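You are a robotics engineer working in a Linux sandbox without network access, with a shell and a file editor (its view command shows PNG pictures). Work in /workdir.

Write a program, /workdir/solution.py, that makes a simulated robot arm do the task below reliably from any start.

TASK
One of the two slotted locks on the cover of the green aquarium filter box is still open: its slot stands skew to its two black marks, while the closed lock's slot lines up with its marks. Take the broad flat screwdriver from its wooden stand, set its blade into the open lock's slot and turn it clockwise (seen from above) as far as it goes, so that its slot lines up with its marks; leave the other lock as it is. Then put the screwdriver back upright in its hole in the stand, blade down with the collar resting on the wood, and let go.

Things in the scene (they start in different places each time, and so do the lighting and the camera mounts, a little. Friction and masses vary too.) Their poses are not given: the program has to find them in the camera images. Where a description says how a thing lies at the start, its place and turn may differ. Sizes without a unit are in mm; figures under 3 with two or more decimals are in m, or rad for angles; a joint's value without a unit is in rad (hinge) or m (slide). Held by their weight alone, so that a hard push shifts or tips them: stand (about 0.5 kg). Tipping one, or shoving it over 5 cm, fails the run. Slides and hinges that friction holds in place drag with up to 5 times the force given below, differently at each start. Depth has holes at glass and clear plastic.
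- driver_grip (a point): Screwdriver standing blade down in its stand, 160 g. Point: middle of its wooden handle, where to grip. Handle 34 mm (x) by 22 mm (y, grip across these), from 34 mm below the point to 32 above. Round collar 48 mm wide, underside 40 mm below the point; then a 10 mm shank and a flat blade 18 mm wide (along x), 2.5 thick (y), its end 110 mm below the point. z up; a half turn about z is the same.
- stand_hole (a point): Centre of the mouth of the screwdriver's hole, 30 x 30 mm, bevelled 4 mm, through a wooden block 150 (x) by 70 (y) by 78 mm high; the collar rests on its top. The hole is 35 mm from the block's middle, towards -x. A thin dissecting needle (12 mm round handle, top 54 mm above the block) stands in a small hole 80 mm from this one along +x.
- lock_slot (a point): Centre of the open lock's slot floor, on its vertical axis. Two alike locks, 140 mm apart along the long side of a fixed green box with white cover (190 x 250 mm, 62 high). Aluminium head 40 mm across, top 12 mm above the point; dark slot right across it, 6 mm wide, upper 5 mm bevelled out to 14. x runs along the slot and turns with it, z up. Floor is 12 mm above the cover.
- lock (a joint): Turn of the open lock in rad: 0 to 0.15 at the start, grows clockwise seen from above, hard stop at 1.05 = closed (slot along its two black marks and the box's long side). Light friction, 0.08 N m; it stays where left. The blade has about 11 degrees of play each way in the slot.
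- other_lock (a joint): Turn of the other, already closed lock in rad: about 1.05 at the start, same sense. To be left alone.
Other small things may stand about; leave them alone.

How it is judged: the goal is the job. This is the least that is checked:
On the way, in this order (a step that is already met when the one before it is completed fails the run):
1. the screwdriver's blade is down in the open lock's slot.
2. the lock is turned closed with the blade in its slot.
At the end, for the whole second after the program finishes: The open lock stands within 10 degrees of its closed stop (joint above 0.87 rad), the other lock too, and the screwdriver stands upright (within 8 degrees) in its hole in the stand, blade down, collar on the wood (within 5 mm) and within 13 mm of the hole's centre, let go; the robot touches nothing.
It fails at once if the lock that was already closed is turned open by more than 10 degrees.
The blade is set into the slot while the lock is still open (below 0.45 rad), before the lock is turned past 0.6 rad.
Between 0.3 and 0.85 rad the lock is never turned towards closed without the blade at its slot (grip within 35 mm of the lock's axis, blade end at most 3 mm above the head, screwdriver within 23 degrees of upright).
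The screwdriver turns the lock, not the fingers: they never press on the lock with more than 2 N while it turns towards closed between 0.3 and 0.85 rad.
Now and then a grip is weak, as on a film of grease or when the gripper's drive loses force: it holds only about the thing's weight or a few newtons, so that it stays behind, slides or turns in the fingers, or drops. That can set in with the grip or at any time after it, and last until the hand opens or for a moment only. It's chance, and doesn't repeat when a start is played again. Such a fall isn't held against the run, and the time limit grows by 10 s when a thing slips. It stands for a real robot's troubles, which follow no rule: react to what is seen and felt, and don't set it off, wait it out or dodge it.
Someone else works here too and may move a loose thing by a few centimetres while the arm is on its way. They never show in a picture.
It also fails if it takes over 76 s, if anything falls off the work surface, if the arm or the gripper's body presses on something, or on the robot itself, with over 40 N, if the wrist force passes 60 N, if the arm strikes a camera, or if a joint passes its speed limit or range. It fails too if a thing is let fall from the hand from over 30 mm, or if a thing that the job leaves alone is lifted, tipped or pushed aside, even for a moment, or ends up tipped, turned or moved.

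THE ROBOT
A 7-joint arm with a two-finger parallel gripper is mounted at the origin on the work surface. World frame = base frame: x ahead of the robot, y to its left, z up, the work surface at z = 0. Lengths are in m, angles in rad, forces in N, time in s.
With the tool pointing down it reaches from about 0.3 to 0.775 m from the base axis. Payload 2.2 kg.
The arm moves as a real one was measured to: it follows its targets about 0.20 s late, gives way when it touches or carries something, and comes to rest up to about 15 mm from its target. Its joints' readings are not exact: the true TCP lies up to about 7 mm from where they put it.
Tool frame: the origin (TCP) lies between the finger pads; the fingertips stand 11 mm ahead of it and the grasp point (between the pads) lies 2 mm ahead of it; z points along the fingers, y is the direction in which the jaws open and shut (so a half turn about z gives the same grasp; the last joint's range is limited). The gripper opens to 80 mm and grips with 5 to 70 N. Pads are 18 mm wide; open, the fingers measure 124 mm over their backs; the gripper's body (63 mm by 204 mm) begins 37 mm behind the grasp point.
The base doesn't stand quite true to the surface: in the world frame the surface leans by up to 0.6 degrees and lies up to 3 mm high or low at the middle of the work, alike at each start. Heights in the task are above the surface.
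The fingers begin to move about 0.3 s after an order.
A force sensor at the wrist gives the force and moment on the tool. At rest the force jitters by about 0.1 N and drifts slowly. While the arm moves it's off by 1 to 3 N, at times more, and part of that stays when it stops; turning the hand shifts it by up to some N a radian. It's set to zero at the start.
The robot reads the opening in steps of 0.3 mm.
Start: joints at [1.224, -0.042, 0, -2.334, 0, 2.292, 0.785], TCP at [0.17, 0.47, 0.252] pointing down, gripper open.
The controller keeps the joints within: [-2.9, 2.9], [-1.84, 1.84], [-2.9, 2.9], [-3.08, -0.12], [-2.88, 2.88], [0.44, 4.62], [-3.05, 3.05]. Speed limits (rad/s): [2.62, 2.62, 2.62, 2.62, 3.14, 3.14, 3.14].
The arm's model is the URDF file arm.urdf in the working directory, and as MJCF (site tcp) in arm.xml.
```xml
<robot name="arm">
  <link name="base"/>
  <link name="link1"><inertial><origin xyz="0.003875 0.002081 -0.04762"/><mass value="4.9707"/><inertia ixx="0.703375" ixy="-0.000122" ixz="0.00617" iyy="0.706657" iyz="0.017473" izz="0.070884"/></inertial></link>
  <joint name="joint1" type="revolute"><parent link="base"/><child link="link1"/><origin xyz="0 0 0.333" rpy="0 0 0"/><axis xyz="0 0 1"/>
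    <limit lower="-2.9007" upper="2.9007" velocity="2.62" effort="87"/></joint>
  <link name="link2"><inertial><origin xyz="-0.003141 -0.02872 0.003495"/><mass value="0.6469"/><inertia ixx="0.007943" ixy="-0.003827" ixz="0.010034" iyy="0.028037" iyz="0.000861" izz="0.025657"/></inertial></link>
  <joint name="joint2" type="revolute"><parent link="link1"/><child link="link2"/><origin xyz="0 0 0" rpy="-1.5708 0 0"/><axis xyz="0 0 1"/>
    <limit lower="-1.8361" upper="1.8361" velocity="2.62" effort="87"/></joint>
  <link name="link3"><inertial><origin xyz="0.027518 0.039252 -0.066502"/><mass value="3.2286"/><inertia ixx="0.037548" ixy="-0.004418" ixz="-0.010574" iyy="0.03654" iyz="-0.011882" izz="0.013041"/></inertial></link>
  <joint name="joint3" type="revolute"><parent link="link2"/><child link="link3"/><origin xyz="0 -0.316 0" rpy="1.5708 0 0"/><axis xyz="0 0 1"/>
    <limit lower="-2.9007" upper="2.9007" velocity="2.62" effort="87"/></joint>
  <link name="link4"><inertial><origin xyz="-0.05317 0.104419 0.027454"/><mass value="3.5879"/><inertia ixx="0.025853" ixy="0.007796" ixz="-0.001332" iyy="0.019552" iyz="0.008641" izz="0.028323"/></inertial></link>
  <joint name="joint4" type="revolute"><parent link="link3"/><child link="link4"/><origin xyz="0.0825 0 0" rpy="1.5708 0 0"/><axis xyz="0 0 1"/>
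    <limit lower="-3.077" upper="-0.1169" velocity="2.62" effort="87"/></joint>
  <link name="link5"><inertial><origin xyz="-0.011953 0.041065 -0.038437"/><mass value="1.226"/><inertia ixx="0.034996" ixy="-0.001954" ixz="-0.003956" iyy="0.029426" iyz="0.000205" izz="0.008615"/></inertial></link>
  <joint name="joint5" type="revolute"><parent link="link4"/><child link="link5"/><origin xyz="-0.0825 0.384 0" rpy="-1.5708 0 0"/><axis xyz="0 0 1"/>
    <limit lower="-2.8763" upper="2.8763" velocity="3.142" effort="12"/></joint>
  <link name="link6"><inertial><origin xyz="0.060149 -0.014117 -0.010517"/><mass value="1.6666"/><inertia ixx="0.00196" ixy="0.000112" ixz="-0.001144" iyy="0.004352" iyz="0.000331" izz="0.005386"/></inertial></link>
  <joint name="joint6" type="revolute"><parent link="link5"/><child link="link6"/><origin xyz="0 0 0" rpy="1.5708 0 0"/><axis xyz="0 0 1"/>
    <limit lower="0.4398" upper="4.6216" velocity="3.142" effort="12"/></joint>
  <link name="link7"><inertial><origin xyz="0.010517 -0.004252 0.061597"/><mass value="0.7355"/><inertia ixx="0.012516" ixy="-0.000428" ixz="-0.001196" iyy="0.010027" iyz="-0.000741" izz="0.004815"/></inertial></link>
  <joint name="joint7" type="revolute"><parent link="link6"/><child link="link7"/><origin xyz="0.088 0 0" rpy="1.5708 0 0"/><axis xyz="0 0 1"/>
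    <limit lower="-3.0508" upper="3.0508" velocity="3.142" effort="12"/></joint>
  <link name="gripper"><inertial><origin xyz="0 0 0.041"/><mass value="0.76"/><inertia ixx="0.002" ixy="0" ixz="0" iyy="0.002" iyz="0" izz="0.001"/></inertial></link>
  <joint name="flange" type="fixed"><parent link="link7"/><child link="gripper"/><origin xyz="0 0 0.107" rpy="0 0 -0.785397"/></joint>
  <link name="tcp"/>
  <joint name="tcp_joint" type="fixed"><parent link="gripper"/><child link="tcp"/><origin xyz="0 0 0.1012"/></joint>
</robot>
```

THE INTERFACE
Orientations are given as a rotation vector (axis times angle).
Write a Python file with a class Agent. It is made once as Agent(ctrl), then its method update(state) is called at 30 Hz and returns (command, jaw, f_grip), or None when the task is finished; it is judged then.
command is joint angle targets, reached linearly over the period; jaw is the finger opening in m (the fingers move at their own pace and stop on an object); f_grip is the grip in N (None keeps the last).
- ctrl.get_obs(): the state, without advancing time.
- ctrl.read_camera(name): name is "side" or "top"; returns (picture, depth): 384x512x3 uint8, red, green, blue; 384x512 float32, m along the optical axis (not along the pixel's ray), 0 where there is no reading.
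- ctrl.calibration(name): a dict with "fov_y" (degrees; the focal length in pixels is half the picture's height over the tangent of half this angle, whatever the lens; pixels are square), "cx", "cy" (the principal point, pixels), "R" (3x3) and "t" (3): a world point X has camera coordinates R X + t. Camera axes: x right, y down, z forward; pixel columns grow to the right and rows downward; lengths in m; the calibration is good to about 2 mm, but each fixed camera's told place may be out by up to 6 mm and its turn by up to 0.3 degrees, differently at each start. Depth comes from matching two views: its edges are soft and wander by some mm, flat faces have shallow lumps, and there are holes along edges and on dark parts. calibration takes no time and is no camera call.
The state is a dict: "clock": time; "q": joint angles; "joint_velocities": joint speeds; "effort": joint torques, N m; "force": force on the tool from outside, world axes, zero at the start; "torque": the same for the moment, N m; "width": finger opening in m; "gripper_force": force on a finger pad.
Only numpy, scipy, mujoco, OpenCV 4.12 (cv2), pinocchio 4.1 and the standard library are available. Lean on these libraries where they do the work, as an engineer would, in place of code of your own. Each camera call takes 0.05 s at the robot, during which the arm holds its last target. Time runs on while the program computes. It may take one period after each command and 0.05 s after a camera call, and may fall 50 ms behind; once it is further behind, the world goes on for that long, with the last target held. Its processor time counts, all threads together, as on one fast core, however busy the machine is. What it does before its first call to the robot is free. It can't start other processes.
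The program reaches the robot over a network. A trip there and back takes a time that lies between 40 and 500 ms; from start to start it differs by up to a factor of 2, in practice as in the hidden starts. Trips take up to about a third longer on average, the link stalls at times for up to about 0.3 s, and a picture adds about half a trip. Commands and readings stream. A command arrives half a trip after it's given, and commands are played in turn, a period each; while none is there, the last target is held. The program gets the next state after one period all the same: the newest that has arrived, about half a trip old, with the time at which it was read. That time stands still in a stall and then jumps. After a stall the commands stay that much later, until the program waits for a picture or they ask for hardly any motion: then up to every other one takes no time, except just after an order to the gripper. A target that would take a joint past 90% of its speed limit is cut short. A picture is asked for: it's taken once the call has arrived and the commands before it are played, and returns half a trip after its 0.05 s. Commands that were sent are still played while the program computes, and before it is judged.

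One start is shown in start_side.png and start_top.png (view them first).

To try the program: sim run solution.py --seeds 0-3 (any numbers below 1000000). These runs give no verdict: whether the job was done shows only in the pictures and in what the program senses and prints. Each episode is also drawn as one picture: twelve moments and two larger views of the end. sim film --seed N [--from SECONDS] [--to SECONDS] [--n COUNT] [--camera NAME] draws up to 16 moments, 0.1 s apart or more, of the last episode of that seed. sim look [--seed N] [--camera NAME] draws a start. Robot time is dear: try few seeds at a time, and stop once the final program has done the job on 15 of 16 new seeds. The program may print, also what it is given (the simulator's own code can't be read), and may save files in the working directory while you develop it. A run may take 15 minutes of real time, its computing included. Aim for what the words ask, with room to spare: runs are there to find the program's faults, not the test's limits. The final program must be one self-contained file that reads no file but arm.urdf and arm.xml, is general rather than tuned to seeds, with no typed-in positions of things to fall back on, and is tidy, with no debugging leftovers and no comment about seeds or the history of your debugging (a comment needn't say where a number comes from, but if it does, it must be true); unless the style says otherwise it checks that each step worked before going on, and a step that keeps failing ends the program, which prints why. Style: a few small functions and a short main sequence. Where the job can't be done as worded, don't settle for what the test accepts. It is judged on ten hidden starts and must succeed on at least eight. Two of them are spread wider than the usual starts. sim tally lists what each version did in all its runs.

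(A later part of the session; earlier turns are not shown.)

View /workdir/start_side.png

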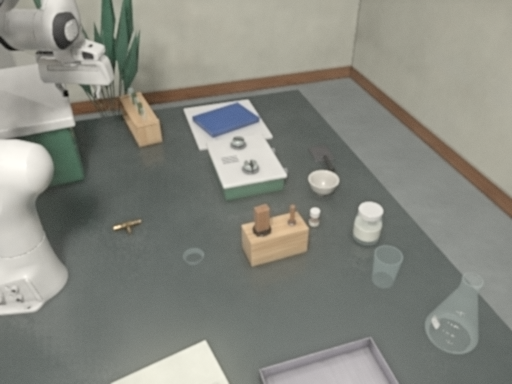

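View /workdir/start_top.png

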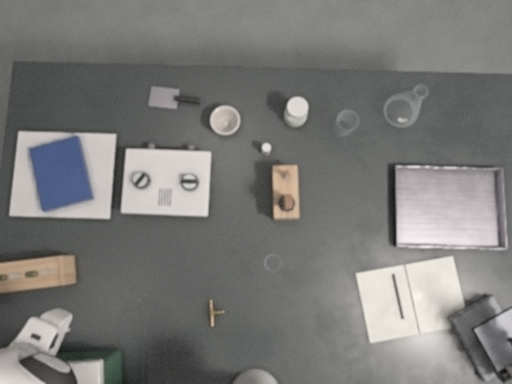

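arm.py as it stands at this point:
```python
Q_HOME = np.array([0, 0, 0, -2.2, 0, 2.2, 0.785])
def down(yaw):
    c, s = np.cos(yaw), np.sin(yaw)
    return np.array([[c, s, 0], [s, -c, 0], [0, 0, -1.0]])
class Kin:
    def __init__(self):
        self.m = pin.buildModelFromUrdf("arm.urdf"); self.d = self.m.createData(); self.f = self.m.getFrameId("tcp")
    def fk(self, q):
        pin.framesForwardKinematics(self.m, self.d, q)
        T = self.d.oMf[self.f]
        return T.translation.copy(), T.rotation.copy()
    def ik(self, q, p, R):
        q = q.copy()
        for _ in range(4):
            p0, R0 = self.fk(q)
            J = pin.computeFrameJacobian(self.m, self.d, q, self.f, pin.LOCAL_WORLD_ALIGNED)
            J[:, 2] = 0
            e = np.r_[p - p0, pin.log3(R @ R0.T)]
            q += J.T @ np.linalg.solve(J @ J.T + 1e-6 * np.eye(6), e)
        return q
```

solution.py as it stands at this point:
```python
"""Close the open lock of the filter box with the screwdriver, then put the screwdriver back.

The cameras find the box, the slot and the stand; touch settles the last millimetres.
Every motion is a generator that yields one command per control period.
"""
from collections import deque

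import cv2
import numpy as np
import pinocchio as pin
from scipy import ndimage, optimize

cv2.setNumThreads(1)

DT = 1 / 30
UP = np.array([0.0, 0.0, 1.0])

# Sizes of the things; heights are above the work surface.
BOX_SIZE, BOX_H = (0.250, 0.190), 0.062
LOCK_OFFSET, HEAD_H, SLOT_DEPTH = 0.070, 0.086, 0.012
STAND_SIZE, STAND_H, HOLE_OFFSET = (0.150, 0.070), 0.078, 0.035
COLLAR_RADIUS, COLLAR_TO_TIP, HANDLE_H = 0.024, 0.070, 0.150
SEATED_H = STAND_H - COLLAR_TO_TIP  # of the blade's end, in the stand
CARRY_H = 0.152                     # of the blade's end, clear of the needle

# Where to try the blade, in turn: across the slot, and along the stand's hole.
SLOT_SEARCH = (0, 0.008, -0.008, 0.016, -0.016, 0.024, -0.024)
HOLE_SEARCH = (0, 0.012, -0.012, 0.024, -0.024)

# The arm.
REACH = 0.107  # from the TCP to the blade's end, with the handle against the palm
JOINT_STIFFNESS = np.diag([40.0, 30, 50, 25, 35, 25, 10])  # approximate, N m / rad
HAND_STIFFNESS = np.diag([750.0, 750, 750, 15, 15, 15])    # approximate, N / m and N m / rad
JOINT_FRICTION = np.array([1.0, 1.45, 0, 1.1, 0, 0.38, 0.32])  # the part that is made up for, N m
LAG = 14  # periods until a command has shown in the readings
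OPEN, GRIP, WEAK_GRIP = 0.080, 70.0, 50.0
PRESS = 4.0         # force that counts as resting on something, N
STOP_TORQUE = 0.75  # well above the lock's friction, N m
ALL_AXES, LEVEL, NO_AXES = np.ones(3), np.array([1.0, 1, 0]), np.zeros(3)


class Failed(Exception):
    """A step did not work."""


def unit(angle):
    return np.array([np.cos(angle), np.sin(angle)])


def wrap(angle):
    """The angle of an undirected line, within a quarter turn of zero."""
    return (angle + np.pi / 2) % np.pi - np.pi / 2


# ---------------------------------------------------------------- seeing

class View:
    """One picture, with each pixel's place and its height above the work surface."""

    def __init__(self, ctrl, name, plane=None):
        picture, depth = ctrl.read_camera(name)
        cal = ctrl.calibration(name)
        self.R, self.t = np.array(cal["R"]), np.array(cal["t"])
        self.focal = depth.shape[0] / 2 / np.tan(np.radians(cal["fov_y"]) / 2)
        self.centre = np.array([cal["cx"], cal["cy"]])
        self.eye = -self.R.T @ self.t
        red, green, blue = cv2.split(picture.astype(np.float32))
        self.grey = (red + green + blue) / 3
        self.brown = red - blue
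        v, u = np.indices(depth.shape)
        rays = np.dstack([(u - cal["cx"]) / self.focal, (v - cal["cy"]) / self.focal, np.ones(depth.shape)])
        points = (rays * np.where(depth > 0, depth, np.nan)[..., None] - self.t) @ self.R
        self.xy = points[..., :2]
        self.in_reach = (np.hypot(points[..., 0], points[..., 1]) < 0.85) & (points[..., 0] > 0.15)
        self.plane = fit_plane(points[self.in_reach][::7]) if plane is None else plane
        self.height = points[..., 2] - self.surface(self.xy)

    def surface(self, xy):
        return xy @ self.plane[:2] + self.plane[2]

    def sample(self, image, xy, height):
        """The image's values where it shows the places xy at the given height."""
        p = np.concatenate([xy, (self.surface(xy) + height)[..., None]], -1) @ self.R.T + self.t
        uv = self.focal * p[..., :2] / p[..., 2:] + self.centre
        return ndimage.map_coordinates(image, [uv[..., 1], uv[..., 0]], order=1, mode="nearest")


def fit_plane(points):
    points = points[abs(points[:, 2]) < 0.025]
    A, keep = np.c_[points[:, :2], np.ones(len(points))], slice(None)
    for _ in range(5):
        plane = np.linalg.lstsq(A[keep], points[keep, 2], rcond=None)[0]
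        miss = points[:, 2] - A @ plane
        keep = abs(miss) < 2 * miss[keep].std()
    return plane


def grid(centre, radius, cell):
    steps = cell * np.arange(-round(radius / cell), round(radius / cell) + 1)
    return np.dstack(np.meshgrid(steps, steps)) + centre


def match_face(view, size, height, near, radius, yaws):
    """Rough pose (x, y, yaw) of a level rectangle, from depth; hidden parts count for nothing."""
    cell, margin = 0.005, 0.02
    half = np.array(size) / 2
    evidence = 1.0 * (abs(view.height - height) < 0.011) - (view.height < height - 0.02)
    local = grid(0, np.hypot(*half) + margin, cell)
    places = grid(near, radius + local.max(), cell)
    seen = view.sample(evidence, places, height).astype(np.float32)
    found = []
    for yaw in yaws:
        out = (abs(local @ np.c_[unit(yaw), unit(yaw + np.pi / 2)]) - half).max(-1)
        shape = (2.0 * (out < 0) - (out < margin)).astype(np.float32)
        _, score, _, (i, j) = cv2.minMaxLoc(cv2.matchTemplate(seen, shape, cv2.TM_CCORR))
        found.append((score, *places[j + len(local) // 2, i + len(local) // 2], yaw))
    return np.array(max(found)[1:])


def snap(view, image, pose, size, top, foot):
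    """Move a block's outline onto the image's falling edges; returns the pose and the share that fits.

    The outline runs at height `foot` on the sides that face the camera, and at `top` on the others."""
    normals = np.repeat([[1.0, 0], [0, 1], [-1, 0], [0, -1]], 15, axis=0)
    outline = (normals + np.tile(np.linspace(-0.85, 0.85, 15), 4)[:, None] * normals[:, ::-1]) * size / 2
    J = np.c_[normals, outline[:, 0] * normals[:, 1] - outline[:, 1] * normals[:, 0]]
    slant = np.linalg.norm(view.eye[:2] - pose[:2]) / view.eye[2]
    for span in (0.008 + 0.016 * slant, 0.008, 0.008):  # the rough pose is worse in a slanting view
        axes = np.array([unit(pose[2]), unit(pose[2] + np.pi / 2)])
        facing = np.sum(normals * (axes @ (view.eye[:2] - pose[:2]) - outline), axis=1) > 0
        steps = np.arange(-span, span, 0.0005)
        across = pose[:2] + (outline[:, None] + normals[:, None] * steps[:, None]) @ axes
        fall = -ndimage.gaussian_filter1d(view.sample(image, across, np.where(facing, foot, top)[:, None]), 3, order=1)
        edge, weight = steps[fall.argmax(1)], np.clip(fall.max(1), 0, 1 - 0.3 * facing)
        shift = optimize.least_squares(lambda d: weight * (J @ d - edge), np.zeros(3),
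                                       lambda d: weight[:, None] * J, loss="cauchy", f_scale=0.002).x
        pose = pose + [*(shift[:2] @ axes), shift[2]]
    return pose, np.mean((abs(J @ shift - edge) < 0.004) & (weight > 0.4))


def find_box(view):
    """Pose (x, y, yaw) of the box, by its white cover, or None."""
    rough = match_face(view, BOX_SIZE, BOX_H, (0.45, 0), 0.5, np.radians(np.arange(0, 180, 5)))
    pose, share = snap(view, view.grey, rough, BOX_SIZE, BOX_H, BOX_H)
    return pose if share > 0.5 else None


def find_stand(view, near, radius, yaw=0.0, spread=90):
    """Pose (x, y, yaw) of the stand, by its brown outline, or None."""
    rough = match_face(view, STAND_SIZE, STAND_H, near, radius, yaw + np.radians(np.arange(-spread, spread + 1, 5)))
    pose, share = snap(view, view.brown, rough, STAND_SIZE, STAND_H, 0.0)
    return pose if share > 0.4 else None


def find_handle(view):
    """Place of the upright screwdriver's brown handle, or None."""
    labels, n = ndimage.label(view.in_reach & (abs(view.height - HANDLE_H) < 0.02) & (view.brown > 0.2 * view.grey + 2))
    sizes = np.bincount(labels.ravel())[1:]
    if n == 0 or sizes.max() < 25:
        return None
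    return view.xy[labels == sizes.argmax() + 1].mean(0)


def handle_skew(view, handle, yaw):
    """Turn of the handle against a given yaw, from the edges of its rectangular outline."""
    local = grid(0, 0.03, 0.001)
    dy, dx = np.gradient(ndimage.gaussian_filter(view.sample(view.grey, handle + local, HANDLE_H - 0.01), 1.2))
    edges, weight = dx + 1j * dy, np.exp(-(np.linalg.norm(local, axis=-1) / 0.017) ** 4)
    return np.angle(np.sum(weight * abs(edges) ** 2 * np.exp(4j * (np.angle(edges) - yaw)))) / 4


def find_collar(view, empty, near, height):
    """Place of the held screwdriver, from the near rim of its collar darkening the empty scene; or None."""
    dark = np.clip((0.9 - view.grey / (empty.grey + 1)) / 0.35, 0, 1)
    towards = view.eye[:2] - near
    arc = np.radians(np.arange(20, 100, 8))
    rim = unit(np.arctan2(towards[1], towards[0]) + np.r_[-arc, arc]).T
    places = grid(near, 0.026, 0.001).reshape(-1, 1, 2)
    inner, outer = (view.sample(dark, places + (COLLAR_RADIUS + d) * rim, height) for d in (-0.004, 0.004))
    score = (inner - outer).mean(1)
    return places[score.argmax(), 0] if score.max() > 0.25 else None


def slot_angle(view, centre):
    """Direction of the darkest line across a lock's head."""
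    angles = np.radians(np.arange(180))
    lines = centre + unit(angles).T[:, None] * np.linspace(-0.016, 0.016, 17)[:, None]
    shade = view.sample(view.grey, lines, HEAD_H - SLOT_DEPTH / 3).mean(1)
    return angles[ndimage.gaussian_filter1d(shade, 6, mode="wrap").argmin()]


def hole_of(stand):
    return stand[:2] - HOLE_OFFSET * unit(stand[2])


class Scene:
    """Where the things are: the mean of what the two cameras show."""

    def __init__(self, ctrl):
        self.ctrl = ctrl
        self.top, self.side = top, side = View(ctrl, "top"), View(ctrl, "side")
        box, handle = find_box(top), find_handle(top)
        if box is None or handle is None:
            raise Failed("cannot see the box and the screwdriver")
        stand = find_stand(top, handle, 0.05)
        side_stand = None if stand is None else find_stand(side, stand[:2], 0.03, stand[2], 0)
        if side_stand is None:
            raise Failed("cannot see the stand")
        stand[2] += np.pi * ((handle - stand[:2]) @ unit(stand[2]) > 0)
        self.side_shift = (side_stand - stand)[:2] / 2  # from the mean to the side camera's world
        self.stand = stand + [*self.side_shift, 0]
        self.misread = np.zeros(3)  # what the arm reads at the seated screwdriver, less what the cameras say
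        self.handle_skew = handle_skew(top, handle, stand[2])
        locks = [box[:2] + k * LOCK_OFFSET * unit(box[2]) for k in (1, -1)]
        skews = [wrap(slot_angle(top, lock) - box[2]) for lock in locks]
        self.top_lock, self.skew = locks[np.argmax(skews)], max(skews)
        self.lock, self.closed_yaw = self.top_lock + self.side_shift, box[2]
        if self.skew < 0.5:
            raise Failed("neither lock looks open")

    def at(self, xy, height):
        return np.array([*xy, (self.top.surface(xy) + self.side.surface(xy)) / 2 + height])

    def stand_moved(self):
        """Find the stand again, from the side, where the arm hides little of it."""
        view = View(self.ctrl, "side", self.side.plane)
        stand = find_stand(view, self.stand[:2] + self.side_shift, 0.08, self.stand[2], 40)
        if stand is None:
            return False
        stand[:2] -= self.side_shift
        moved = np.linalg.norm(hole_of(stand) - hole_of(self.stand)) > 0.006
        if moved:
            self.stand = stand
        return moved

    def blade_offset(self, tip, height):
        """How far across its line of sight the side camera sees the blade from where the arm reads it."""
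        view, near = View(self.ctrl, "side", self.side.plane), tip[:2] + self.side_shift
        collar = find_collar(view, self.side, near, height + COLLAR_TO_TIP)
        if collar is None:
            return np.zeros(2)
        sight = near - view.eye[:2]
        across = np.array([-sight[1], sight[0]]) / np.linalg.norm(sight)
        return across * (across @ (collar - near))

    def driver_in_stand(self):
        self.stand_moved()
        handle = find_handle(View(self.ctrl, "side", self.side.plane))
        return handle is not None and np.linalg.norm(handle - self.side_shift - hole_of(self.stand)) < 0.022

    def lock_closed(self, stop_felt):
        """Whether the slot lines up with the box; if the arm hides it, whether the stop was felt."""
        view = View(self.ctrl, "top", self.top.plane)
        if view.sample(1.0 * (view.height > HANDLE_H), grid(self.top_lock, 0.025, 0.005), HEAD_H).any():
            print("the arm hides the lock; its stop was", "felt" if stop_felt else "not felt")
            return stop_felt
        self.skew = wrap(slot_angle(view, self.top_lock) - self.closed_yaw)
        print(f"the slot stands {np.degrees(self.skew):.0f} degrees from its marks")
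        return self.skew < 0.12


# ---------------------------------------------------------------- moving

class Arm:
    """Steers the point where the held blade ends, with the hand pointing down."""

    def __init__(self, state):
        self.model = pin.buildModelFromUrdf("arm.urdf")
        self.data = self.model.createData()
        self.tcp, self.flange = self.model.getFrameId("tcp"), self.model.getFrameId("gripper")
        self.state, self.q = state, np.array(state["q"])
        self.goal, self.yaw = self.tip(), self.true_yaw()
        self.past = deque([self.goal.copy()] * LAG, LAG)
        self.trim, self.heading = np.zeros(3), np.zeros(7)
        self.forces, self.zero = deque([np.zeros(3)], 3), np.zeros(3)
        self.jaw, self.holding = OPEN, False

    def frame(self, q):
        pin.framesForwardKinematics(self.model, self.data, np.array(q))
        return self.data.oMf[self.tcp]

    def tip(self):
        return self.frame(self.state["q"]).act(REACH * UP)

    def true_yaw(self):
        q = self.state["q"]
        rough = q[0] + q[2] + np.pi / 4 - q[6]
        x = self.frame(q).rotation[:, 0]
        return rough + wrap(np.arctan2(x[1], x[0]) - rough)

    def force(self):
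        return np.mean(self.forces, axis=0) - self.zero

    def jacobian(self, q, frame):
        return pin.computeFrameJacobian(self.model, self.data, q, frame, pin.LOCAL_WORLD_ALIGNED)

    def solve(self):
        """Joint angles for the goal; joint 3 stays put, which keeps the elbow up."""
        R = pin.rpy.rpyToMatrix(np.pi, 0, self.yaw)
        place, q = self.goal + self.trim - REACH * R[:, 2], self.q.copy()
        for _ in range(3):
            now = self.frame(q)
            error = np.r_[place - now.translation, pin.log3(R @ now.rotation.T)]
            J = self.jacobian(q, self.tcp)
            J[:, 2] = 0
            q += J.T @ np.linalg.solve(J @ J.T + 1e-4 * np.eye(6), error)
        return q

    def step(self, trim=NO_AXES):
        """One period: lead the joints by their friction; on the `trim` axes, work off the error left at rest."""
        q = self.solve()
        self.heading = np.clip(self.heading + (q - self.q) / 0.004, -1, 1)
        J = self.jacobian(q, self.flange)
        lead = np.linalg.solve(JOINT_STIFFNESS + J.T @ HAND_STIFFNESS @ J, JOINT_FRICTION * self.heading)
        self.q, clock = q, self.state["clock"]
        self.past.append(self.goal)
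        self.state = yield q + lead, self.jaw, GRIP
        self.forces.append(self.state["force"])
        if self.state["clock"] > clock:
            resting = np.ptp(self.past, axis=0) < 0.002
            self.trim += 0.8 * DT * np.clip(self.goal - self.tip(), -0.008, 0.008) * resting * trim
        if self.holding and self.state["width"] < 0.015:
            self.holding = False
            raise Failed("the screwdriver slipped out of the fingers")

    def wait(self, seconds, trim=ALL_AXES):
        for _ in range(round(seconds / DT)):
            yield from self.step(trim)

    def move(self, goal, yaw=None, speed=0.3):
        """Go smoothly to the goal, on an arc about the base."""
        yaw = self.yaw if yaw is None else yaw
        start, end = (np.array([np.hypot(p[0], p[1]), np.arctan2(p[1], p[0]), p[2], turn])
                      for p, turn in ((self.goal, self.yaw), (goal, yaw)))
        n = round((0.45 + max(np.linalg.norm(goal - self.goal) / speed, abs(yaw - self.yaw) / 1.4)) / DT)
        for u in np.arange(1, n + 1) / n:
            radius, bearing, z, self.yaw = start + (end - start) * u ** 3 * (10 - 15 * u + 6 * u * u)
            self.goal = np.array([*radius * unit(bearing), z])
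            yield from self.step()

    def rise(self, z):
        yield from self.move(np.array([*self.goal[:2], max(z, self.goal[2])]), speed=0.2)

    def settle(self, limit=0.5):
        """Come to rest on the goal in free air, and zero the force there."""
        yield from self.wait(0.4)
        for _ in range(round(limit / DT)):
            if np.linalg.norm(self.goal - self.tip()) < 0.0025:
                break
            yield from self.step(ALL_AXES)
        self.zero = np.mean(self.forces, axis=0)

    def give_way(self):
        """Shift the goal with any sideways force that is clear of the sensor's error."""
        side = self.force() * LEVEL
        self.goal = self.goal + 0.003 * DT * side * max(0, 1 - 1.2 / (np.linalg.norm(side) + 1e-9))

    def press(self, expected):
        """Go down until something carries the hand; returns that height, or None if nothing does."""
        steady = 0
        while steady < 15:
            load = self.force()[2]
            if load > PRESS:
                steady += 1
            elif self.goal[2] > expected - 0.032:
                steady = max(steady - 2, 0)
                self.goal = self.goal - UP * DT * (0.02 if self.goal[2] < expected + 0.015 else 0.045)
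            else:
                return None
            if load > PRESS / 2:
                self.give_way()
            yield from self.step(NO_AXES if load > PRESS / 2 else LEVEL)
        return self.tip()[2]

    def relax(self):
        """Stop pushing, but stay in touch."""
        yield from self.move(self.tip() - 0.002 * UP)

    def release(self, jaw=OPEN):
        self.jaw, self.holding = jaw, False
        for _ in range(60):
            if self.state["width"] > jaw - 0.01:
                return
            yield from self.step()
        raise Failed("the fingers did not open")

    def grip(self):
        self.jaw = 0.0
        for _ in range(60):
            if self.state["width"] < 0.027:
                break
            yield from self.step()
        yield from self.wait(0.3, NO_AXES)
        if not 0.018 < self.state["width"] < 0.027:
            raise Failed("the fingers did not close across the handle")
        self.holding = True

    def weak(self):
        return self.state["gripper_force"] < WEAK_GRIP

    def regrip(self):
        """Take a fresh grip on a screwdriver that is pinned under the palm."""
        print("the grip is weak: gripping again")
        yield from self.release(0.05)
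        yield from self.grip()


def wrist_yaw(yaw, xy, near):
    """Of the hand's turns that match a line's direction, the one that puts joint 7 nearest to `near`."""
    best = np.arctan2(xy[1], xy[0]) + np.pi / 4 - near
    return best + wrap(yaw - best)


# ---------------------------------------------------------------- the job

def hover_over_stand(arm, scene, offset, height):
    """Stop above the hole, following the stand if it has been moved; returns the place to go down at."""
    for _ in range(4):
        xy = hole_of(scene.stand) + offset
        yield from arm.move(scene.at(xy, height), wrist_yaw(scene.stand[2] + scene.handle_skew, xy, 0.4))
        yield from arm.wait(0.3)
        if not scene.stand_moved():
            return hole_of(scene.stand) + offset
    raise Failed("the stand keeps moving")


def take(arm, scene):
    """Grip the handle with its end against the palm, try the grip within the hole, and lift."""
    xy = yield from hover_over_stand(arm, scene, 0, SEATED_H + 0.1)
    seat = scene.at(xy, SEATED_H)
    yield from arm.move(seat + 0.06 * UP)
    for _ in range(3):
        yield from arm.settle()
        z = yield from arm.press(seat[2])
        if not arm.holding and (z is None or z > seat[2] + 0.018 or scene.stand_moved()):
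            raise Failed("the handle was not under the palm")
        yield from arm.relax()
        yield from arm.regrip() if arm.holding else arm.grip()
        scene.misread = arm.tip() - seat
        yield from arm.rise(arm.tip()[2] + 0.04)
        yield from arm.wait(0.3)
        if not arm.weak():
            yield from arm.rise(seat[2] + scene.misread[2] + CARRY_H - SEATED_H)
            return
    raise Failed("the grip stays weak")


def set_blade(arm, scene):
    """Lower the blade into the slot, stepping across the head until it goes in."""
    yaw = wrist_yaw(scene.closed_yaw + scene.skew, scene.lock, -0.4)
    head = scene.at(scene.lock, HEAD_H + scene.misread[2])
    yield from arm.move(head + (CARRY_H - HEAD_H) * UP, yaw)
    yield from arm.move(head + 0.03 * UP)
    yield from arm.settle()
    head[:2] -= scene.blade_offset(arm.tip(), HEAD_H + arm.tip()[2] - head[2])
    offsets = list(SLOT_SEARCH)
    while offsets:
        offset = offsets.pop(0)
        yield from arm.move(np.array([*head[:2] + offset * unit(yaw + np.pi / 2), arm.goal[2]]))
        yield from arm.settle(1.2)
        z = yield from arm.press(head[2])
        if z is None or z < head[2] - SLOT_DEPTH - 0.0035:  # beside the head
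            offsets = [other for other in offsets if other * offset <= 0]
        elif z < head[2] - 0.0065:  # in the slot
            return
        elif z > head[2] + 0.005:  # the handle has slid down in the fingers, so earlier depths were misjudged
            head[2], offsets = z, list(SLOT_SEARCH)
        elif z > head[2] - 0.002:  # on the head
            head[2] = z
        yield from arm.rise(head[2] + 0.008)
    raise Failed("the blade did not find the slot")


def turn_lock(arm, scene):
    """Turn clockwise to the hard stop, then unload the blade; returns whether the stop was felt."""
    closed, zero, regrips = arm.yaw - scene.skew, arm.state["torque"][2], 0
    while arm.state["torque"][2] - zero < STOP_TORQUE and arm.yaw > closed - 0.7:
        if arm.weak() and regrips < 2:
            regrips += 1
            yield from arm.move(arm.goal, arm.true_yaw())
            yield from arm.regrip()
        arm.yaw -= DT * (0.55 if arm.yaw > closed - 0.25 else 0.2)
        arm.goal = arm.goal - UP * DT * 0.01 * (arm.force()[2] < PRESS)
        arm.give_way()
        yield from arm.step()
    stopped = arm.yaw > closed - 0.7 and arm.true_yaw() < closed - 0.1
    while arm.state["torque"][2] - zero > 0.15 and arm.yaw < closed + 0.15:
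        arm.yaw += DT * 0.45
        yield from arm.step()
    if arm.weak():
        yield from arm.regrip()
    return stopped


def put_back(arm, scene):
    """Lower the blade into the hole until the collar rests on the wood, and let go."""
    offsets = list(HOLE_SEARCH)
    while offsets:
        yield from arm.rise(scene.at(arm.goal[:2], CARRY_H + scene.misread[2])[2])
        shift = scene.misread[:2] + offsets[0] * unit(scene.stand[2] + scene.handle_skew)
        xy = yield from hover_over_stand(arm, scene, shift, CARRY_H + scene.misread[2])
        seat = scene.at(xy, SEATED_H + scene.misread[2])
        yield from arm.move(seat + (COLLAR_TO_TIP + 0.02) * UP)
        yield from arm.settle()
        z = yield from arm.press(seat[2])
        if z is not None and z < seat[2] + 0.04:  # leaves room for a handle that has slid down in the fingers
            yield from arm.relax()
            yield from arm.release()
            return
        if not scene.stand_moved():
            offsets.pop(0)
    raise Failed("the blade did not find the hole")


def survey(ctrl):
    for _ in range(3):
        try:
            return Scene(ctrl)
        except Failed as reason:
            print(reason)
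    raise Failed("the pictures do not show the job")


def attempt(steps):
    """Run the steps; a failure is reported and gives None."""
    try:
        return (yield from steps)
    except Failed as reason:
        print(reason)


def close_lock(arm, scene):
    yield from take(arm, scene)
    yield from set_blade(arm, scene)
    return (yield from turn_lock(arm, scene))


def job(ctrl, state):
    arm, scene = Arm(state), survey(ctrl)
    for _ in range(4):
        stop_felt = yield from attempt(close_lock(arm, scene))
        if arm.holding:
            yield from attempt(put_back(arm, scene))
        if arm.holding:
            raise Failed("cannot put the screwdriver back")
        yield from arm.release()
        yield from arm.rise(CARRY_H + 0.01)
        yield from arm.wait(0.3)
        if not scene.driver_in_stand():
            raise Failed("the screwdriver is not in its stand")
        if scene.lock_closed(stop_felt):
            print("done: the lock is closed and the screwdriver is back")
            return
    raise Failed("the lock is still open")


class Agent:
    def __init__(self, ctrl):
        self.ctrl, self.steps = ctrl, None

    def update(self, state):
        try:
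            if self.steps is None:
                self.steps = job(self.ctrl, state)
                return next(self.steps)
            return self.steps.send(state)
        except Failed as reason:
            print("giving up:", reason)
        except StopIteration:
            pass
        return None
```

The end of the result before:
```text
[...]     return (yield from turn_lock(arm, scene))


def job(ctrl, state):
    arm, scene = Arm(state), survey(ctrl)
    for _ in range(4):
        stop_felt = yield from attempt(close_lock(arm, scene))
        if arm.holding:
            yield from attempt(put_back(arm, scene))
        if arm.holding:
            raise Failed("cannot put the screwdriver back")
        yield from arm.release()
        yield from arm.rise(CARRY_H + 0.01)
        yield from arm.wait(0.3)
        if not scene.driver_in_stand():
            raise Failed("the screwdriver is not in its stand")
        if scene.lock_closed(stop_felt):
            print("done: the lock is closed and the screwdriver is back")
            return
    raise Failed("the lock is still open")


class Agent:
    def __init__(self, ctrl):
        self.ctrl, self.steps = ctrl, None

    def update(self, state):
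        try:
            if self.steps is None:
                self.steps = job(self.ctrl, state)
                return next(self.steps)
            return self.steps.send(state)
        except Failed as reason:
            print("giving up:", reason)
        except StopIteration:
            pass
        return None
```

```bash
cd /workdir; cat > edit7.py <<'E'
exec(open('ed.py').read())
rep('''BOX_H, (0.45, 0), 0.5, np''','''BOX_H, *WORK_AREA, np''')
rep('''REACH = 0.107 ''','''WORK_AREA = (0.45, 0.0), 0.5  # middle and half width of a square that covers the reach ahead of the base
REACH = 0.107 ''')
rep('''    labels, n = ndimage.label(view.in_reach & (abs(view.height - HANDLE_H) < 0.02) & (view.brown > 0.2 * view.grey + 2))
''','''    wooden = view.brown > 0.2 * view.grey + 2
    labels, n = ndimage.label(view.in_reach & wooden & (abs(view.height - HANDLE_H) < 0.02))
''')
rep('''    def true_yaw(self):
''','''    def true_yaw(self):
        """The hand's measured turn, counted on through whole turns as joint 7 is."""
''')
rep('''        self.trim, self.heading = np.zeros(3), np.zeros(7)
''','''        self.trim = np.zeros(3)     # added to the goal, against sag and sticking
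        self.heading = np.zeros(7)  # which way each joint last went, -1 to 1
''')
save()
E
python edit7.py
cat > common.py <<'E'

_pr = Arm.press
def _press(s, e):
    z = yield from _pr(s, e); print('press', z and round(z - e, 4), s.tip(), s.state['clock']); return z
Arm.press = _press
E
cat > fA.py <<'E'
_r = Arm.rise; _n = [0]
def _rise(s, z):
    _n[0] += 1
    if _n[0] == 1:
        s.jaw = .03; yield from s.wait(.5); yield from _r(s, z + .015); s.jaw = 0
    else: yield from _r(s, z)
Arm.rise = _rise
E
cat > fB.py <<'E'
_h = hover_over_stand; _n = [0]
def hover_over_stand(arm, scene, o, h):
    xy = yield from _h(arm, scene, o, h); _n[0] += 1
    d = {1: [0.012, .028], 3: [-.02, -.022]}.get(_n[0])
    if d: scene.stand[:2] += d; xy = xy + d; yield from arm.move(scene.at(xy, h))
    return xy
E
cat > fC.py <<'E'
_x = Arm.relax; _n = [0]; _s = set_blade
def _relax(s):
    _n[0] += 1
    yield from _x(s)
    if _n[0] == 1: yield from s.rise(s.goal[2] + .021)
Arm.relax = _relax
def set_blade(arm, scene):
    scene.misread[2] -= .02
    yield from _s(arm, scene)
E
cat > fD.py <<'E'
_b = Scene.blade_offset
Scene.blade_offset = lambda s, t, h: _b(s, t, h) + .015 * unit(wrist_yaw(s.closed_yaw + s.skew, s.lock, -.4) + np.pi / 2) * -1
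E
i=30; for k in A B C D; do cat solution.py common.py f$k.py tail.py > dev$k.py; sim run dev$k.py --seeds $i | grep -v printed: | sed 's/peaks.*limit)://'; i=$((i+1)); done
```

```text
seed 30: ran (50.41 s, 0.53 s of it while the program computed)
   {'wrist_N': 13.81, 'joint_speed': 0.58}
    data/r_31216.pkl
    press 0.0025 [ 0.4315 -0.1074  0.0117] 8.0167
    the screwdriver slipped out of the fingers
    the slot stands 54 degrees from its marks
    press 0.0025 [ 0.4326 -0.1078  0.0117] 21.0833
    press -0.0105 [0.6421 0.0673 0.0783] 32.725
    press -0.0001 [ 0.4355 -0.1088  0.0125] 45.0333
    the slot stands -0 degrees from its marks
    done: the lock is closed and the screwdriver is back
seed 30 drawn, picture: /workdir/pics/film_33_30.png
1 run
seed 31: ran (50.93 s, 0.48 s of it while the program computed)
   {'wrist_N': 11.7, 'joint_speed': 0.47}
    data/r_32559.pkl
    press 0.0471 [ 0.5455 -0.192   0.059 ] 7.3583
    the handle was not under the palm
    the slot stands 60 degrees from its marks
    press 0.0002 [ 0.5313 -0.2195  0.0123] 15.5333
    press -0.0117 [0.583  0.2244 0.078 ] 27.1583
    press 0.0694 [ 0.5153 -0.2413  0.0826] 38.25
    press -0.0002 [ 0.5337 -0.2213  0.0128] 45.8917
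    the slot stands 3 degrees from its marks
    done: the lock is closed and the screwdriver is back
seed 31 drawn, picture: /workdir/pics/film_34_31.png
1 run
seed 32: ran (53.03 s, 0.37 s of it while the program computed)
   {'wrist_N': 12.96, 'joint_speed': 0.45}
    data/r_1418.pkl
    press -0.004 [ 0.6457 -0.2437  0.0127] 9.325
    press 0.0068 [0.5264 0.217  0.0971] 20.5167
    press -0.0001 [0.5271 0.2169 0.097 ] 24.1083
    press -0.0001 [0.5259 0.2145 0.0969] 27.8083
    press 0.0093 [0.5294 0.2196 0.1062] 31.675
    press -0.0091 [0.5261 0.2174 0.0971] 36.1583
    press 0.0198 [ 0.6498 -0.2443  0.0321] 48.0417
    the slot stands -2 degrees from its marks
    done: the lock is closed and the screwdriver is back
seed 32 drawn, picture: /workdir/pics/film_35_32.png
1 run
seed 33: ran (45.27 s, 0.25 s of it while the program computed)
   {'wrist_N': 11.96, 'joint_speed': 0.42}
    data/r_2607.pkl
    press 0.0005 [ 0.395  -0.2085  0.0122] 8.2917
    press 0.0014 [0.483  0.2194 0.0899] 20.2333
    press -0.016 [0.4764 0.2134 0.0739] 23.9667
    press -0.012 [0.4913 0.2264 0.0779] 27.5
    press -0.0001 [ 0.3975 -0.2099  0.0127] 40.2917
    the slot stands -2 degrees from its marks
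    done: the lock is closed and the screwdriver is back
seed 33 drawn, picture: /workdir/pics/film_36_33.png
1 run
```

```bash
cd /workdir; cat > edit8.py <<'E'
exec(open('ed.py').read())
between('    offsets = list(SLOT_SEARCH)','    raise Failed("the blade did not find the slot")','''    offsets, top_felt = list(SLOT_SEARCH), False
    while offsets:
        offset = offsets.pop(0)
        yield from arm.move(np.array([*head[:2] + offset * unit(yaw + np.pi / 2), arm.goal[2]]))
        yield from arm.settle(1.2)
        z = yield from arm.press(head[2])
        depth = np.inf if z is None else head[2] - z
        if depth > SLOT_DEPTH + (0.002 if top_felt else 0.005):  # beside the head
            offsets = [other for other in offsets if other * offset <= 0]
        elif depth > 0.0065:  # in the slot
            return
        else:  # on the head
            head[2], top_felt = max(z, head[2]) if top_felt else z, True
            if depth < -0.005:  # the handle has slid down in the fingers, so earlier depths were misjudged
                offsets = [other for other in SLOT_SEARCH if other != offset]
        yield from arm.rise(head[2] + SLOT_DEPTH + 0.002)
''')
rep('''print(f"the slot stands {np.degrees(self.skew):.0f} degrees''','''print(f"the slot stands {np.degrees(abs(self.skew)):.0f} degrees''')
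save()
E
python edit8.py; i=32; for k in C D; do cat solution.py common.py f$k.py tail.py > dev$k.py; sim run dev$k.py --seeds $i | grep -v printed: | sed 's/peaks.*limit)://'; i=$((i+1)); done
```

```text
seed 32: ran (48.58 s, 0.33 s of it while the program computed)
   {'wrist_N': 10.94, 'joint_speed': 0.45}
    data/r_3688.pkl
    press -0.004 [ 0.6458 -0.2437  0.0127] 9.2833
    press 0.0068 [0.5264 0.217  0.0971] 20.4833
    press -0.0001 [0.5248 0.2139 0.097 ] 24.3667
    press 0.0119 [0.5335 0.2267 0.109 ] 27.1333
    press -0.0119 [0.5261 0.2174 0.097 ] 31.0917
    press 0.0198 [ 0.6501 -0.2445  0.032 ] 43.425
    the slot stands 2 degrees from its marks
    done: the lock is closed and the screwdriver is back
seed 32 drawn, picture: /workdir/pics/film_37_32.png
1 run
seed 33: ran (45.74 s, 0.33 s of it while the program computed)
   {'wrist_N': 11.96, 'joint_speed': 0.42}
    data/r_4687.pkl
    press 0.0005 [ 0.395  -0.2085  0.0122] 8.2417
    press 0.0014 [0.483  0.2193 0.0899] 20.175
    press -0.0161 [0.4766 0.2134 0.0738] 24.2333
    press -0.012 [0.4913 0.2264 0.0779] 28.1
    press -0.0001 [ 0.3976 -0.21    0.0127] 40.8417
    the slot stands 2 degrees from its marks
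    done: the lock is closed and the screwdriver is back
seed 33 drawn, picture: /workdir/pics/film_38_33.png
1 run
```

```bash
cd /workdir; md5sum solution.py; sim run solution.py --seeds 1000-1007 | grep -v printed: | sed 's/peaks.*limit)://'
```

```text
75e675051f3087fcadafd0e9a8109732  solution.py
seed 1000: ran (38.08 s, 0.38 s of it while the program computed)
   {'wrist_N': 8.98, 'joint_speed': 0.45}
    the slot stands 1 degrees from its marks
    done: the lock is closed and the screwdriver is back
seed 1001: ran (38.62 s, 0.28 s of it while the program computed)
   {'wrist_N': 11.73, 'joint_speed': 0.5}
    the slot stands 0 degrees from its marks
    done: the lock is closed and the screwdriver is back
seed 1002: ran (50.26 s, 0.31 s of it while the program computed)
   {'wrist_N': 9.37, 'joint_speed': 0.51}
    the grip is weak: gripping again
    the grip is weak: gripping again
    the slot stands 0 degrees from its marks
    done: the lock is closed and the screwdriver is back
seed 1003: ran (37.49 s, 0.2 s of it while the program computed)
   {'wrist_N': 9.57, 'joint_speed': 0.49}
    the slot stands 1 degrees from its marks
    done: the lock is closed and the screwdriver is back
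seed 1004: ran (35.79 s, 0.12 s of it while the program computed)
   {'wrist_N': 10.97, 'joint_speed': 0.48}
    the slot stands 1 degrees from its marks
    done: the lock is closed and the screwdriver is back
seed 1005: ran (45.35 s, 0.18 s of it while the program computed)
   {'wrist_N': 10.56, 'joint_speed': 0.47}
    the grip is weak: gripping again
    the slot stands 0 degrees from its marks
    done: the lock is closed and the screwdriver is back
seed 1006: ran (37.88 s, 0.39 s of it while the program computed)
   {'wrist_N': 9.43, 'joint_speed': 0.45}
    the slot stands 0 degrees from its marks
    done: the lock is closed and the screwdriver is back
seed 1007: ran (36.43 s, 0.26 s of it while the program computed)
   {'wrist_N': 13.78, 'joint_speed': 0.47}
    the slot stands 1 degrees from its marks
    done: the lock is closed and the screwdriver is back
seed 1000 drawn, picture: /workdir/pics/film_46_1000.png
seed 1001 drawn, picture: /workdir/pics/film_46_1001.png
seed 1002 drawn, picture: /workdir/pics/film_46_1002.png
seed 1003 drawn, picture: /workdir/pics/film_46_1003.png
seed 1004 drawn, picture: /workdir/pics/film_46_1004.png
seed 1005 drawn, picture: /workdir/pics/film_46_1005.png
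seed 1006 drawn, picture: /workdir/pics/film_46_1006.png
seed 1007 drawn, picture: /workdir/pics/film_46_1007.png
8 run
```

```bash
cd /workdir; sim run solution.py --seeds 1008-1015 | grep -v 'printed:\|drawn' | sed 's/peaks.*limit)://'; python - <<'E'
import cv2,glob,numpy as np
T=[]
for s in range(1000,1016):
    im=cv2.imread(sorted(glob.glob('pics/film_*_%d.png'%s))[-1]);e=im[675:]
    t=np.hstack([e[120:330,110:410],e[150:360,780:1060]]);t=cv2.resize(t,None,fx=1.15,fy=1.15,interpolation=cv2.INTER_CUBIC);cv2.putText(t,str(s),(5,20),0,.7,(0,255,255),2);T.append(t)
T+=[T[0]*0]*2
cv2.imwrite('o.png',np.vstack([np.hstack(T[i:i+3]) for i in range(0,18,3)]))
E
```

View /workdir/o.png

```text
seed 1008: ran (44.87 s, 0.22 s of it while the program computed)
   {'wrist_N': 10.64, 'joint_speed': 0.45}
    the grip is weak: gripping again
    the slot stands 1 degrees from its marks
    done: the lock is closed and the screwdriver is back
seed 1009: ran (42.68 s, 0.21 s of it while the program computed)
   {'wrist_N': 10.92, 'joint_speed': 0.51}
    the grip is weak: gripping again
    the slot stands 1 degrees from its marks
    done: the lock is closed and the screwdriver is back
seed 1010: ran (38.17 s, 0.14 s of it while the program computed)
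   {'wrist_N': 9.08, 'joint_speed': 0.45}
    the slot stands 1 degrees from its marks
    done: the lock is closed and the screwdriver is back
seed 1011: ran (37.48 s, 0.26 s of it while the program computed)
   {'wrist_N': 12.56, 'joint_speed': 0.56}
    the slot stands 3 degrees from its marks
    done: the lock is closed and the screwdriver is back
seed 1012: ran (38.13 s, 0.2 s of it while the program computed)
   {'wrist_N': 11.05, 'joint_speed': 0.57}
    the slot stands 0 degrees from its marks
    done: the lock is closed and the screwdriver is back
seed 1013: ran (40.42 s, 0.21 s of it while the program computed)
   {'wrist_N': 9.69, 'joint_speed': 0.44}
    the slot stands 0 degrees from its marks
    done: the lock is closed and the screwdriver is back
seed 1014: ran (37.38 s, 0.26 s of it while the program computed)
   {'wrist_N': 9.78, 'joint_speed': 0.51}
    the slot stands 0 degrees from its marks
    done: the lock is closed and the screwdriver is back
seed 1015: ran (54.3 s, 0.42 s of it while the program computed)
   {'wrist_N': 10.74, 'joint_speed': 0.36}
    the blade did not find the hole
    giving up: cannot put the screwdriver back
8 run
```

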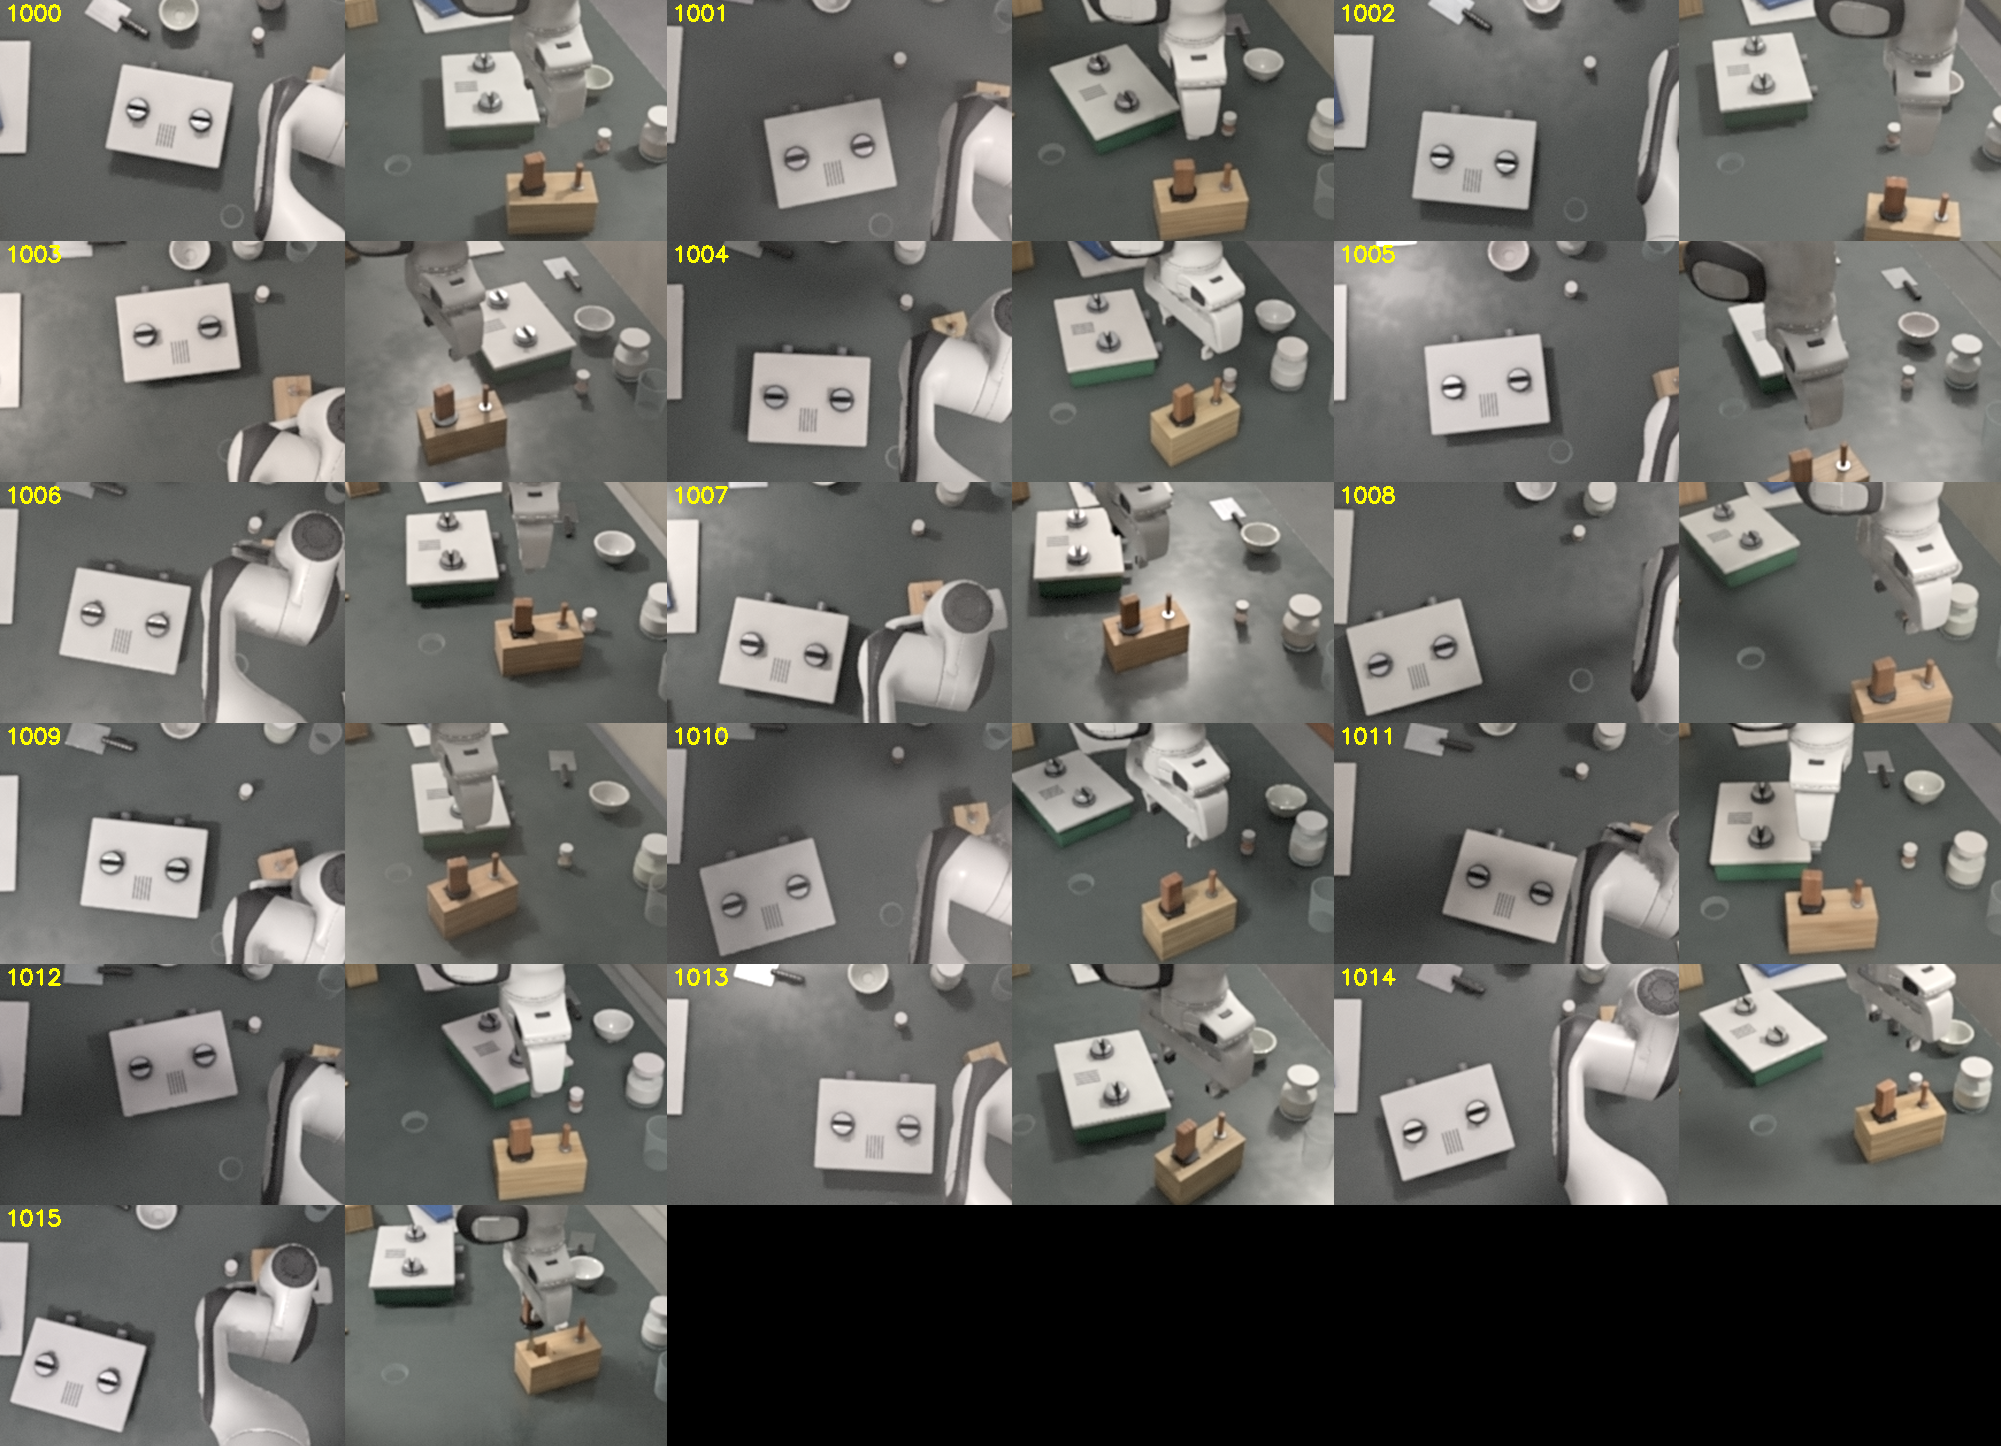

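```bash
cd /workdir; sim film --seed 1015 --from 9 --to 39 --n 16 --camera side; ls -t pics | head -2; cp pics/$(ls -t pics | head -1) o.png
```

View /workdir/o.png

```text
picture: /workdir/pics/part_0_1015.png
part_0_1015.png
film_54_1015.png
```

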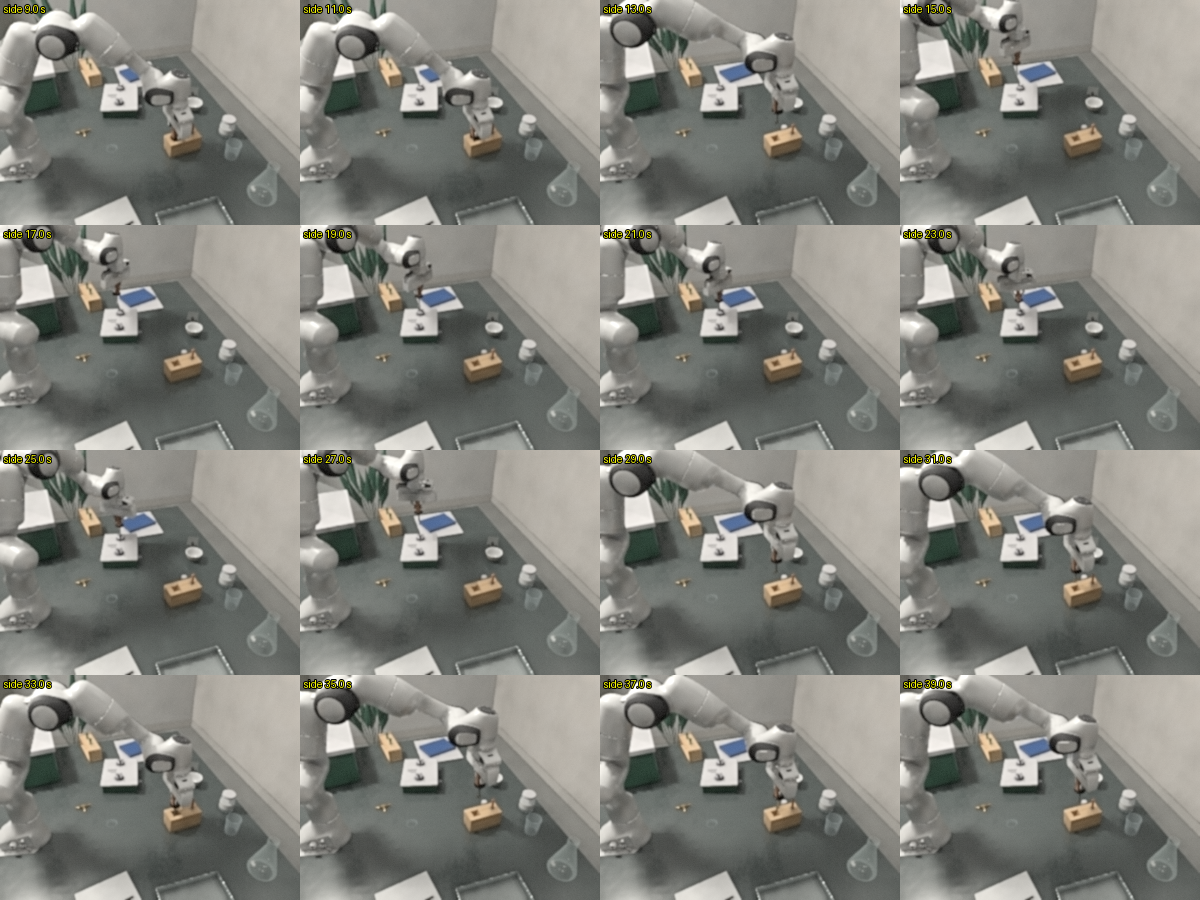

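```bash
cd /workdir; sim film --seed 1015 --from 30.5 --to 34.2 --n 6 --camera side; cp pics/$(ls -t pics | head -1) o.png; cat solution.py common.py tail.py > dev.py; sim run dev.py --seeds 1015
```

View /workdir/o.png

```text
picture: /workdir/pics/part_1_1015.png
seed 1015: ran (40.15 s, 0.3 s of it while the program computed)
  peaks (forces smoothed over 0.04 s; joint_speed as a share of its limit): {'wrist_N': 9.92, 'joint_speed': 0.36}
  printed:
    data/r_23338.pkl
    press 0.0017 [ 0.6159 -0.1055  0.012 ] 8.75
    press -0.0134 [0.4687 0.3753 0.0776] 21.3333
    press -0.0002 [ 0.6169 -0.1054  0.0122] 34.9333
    the slot stands 0 degrees from its marks
    done: the lock is closed and the screwdriver is back
seed 1015 drawn, picture: /workdir/pics/film_55_1015.png
1 run
```

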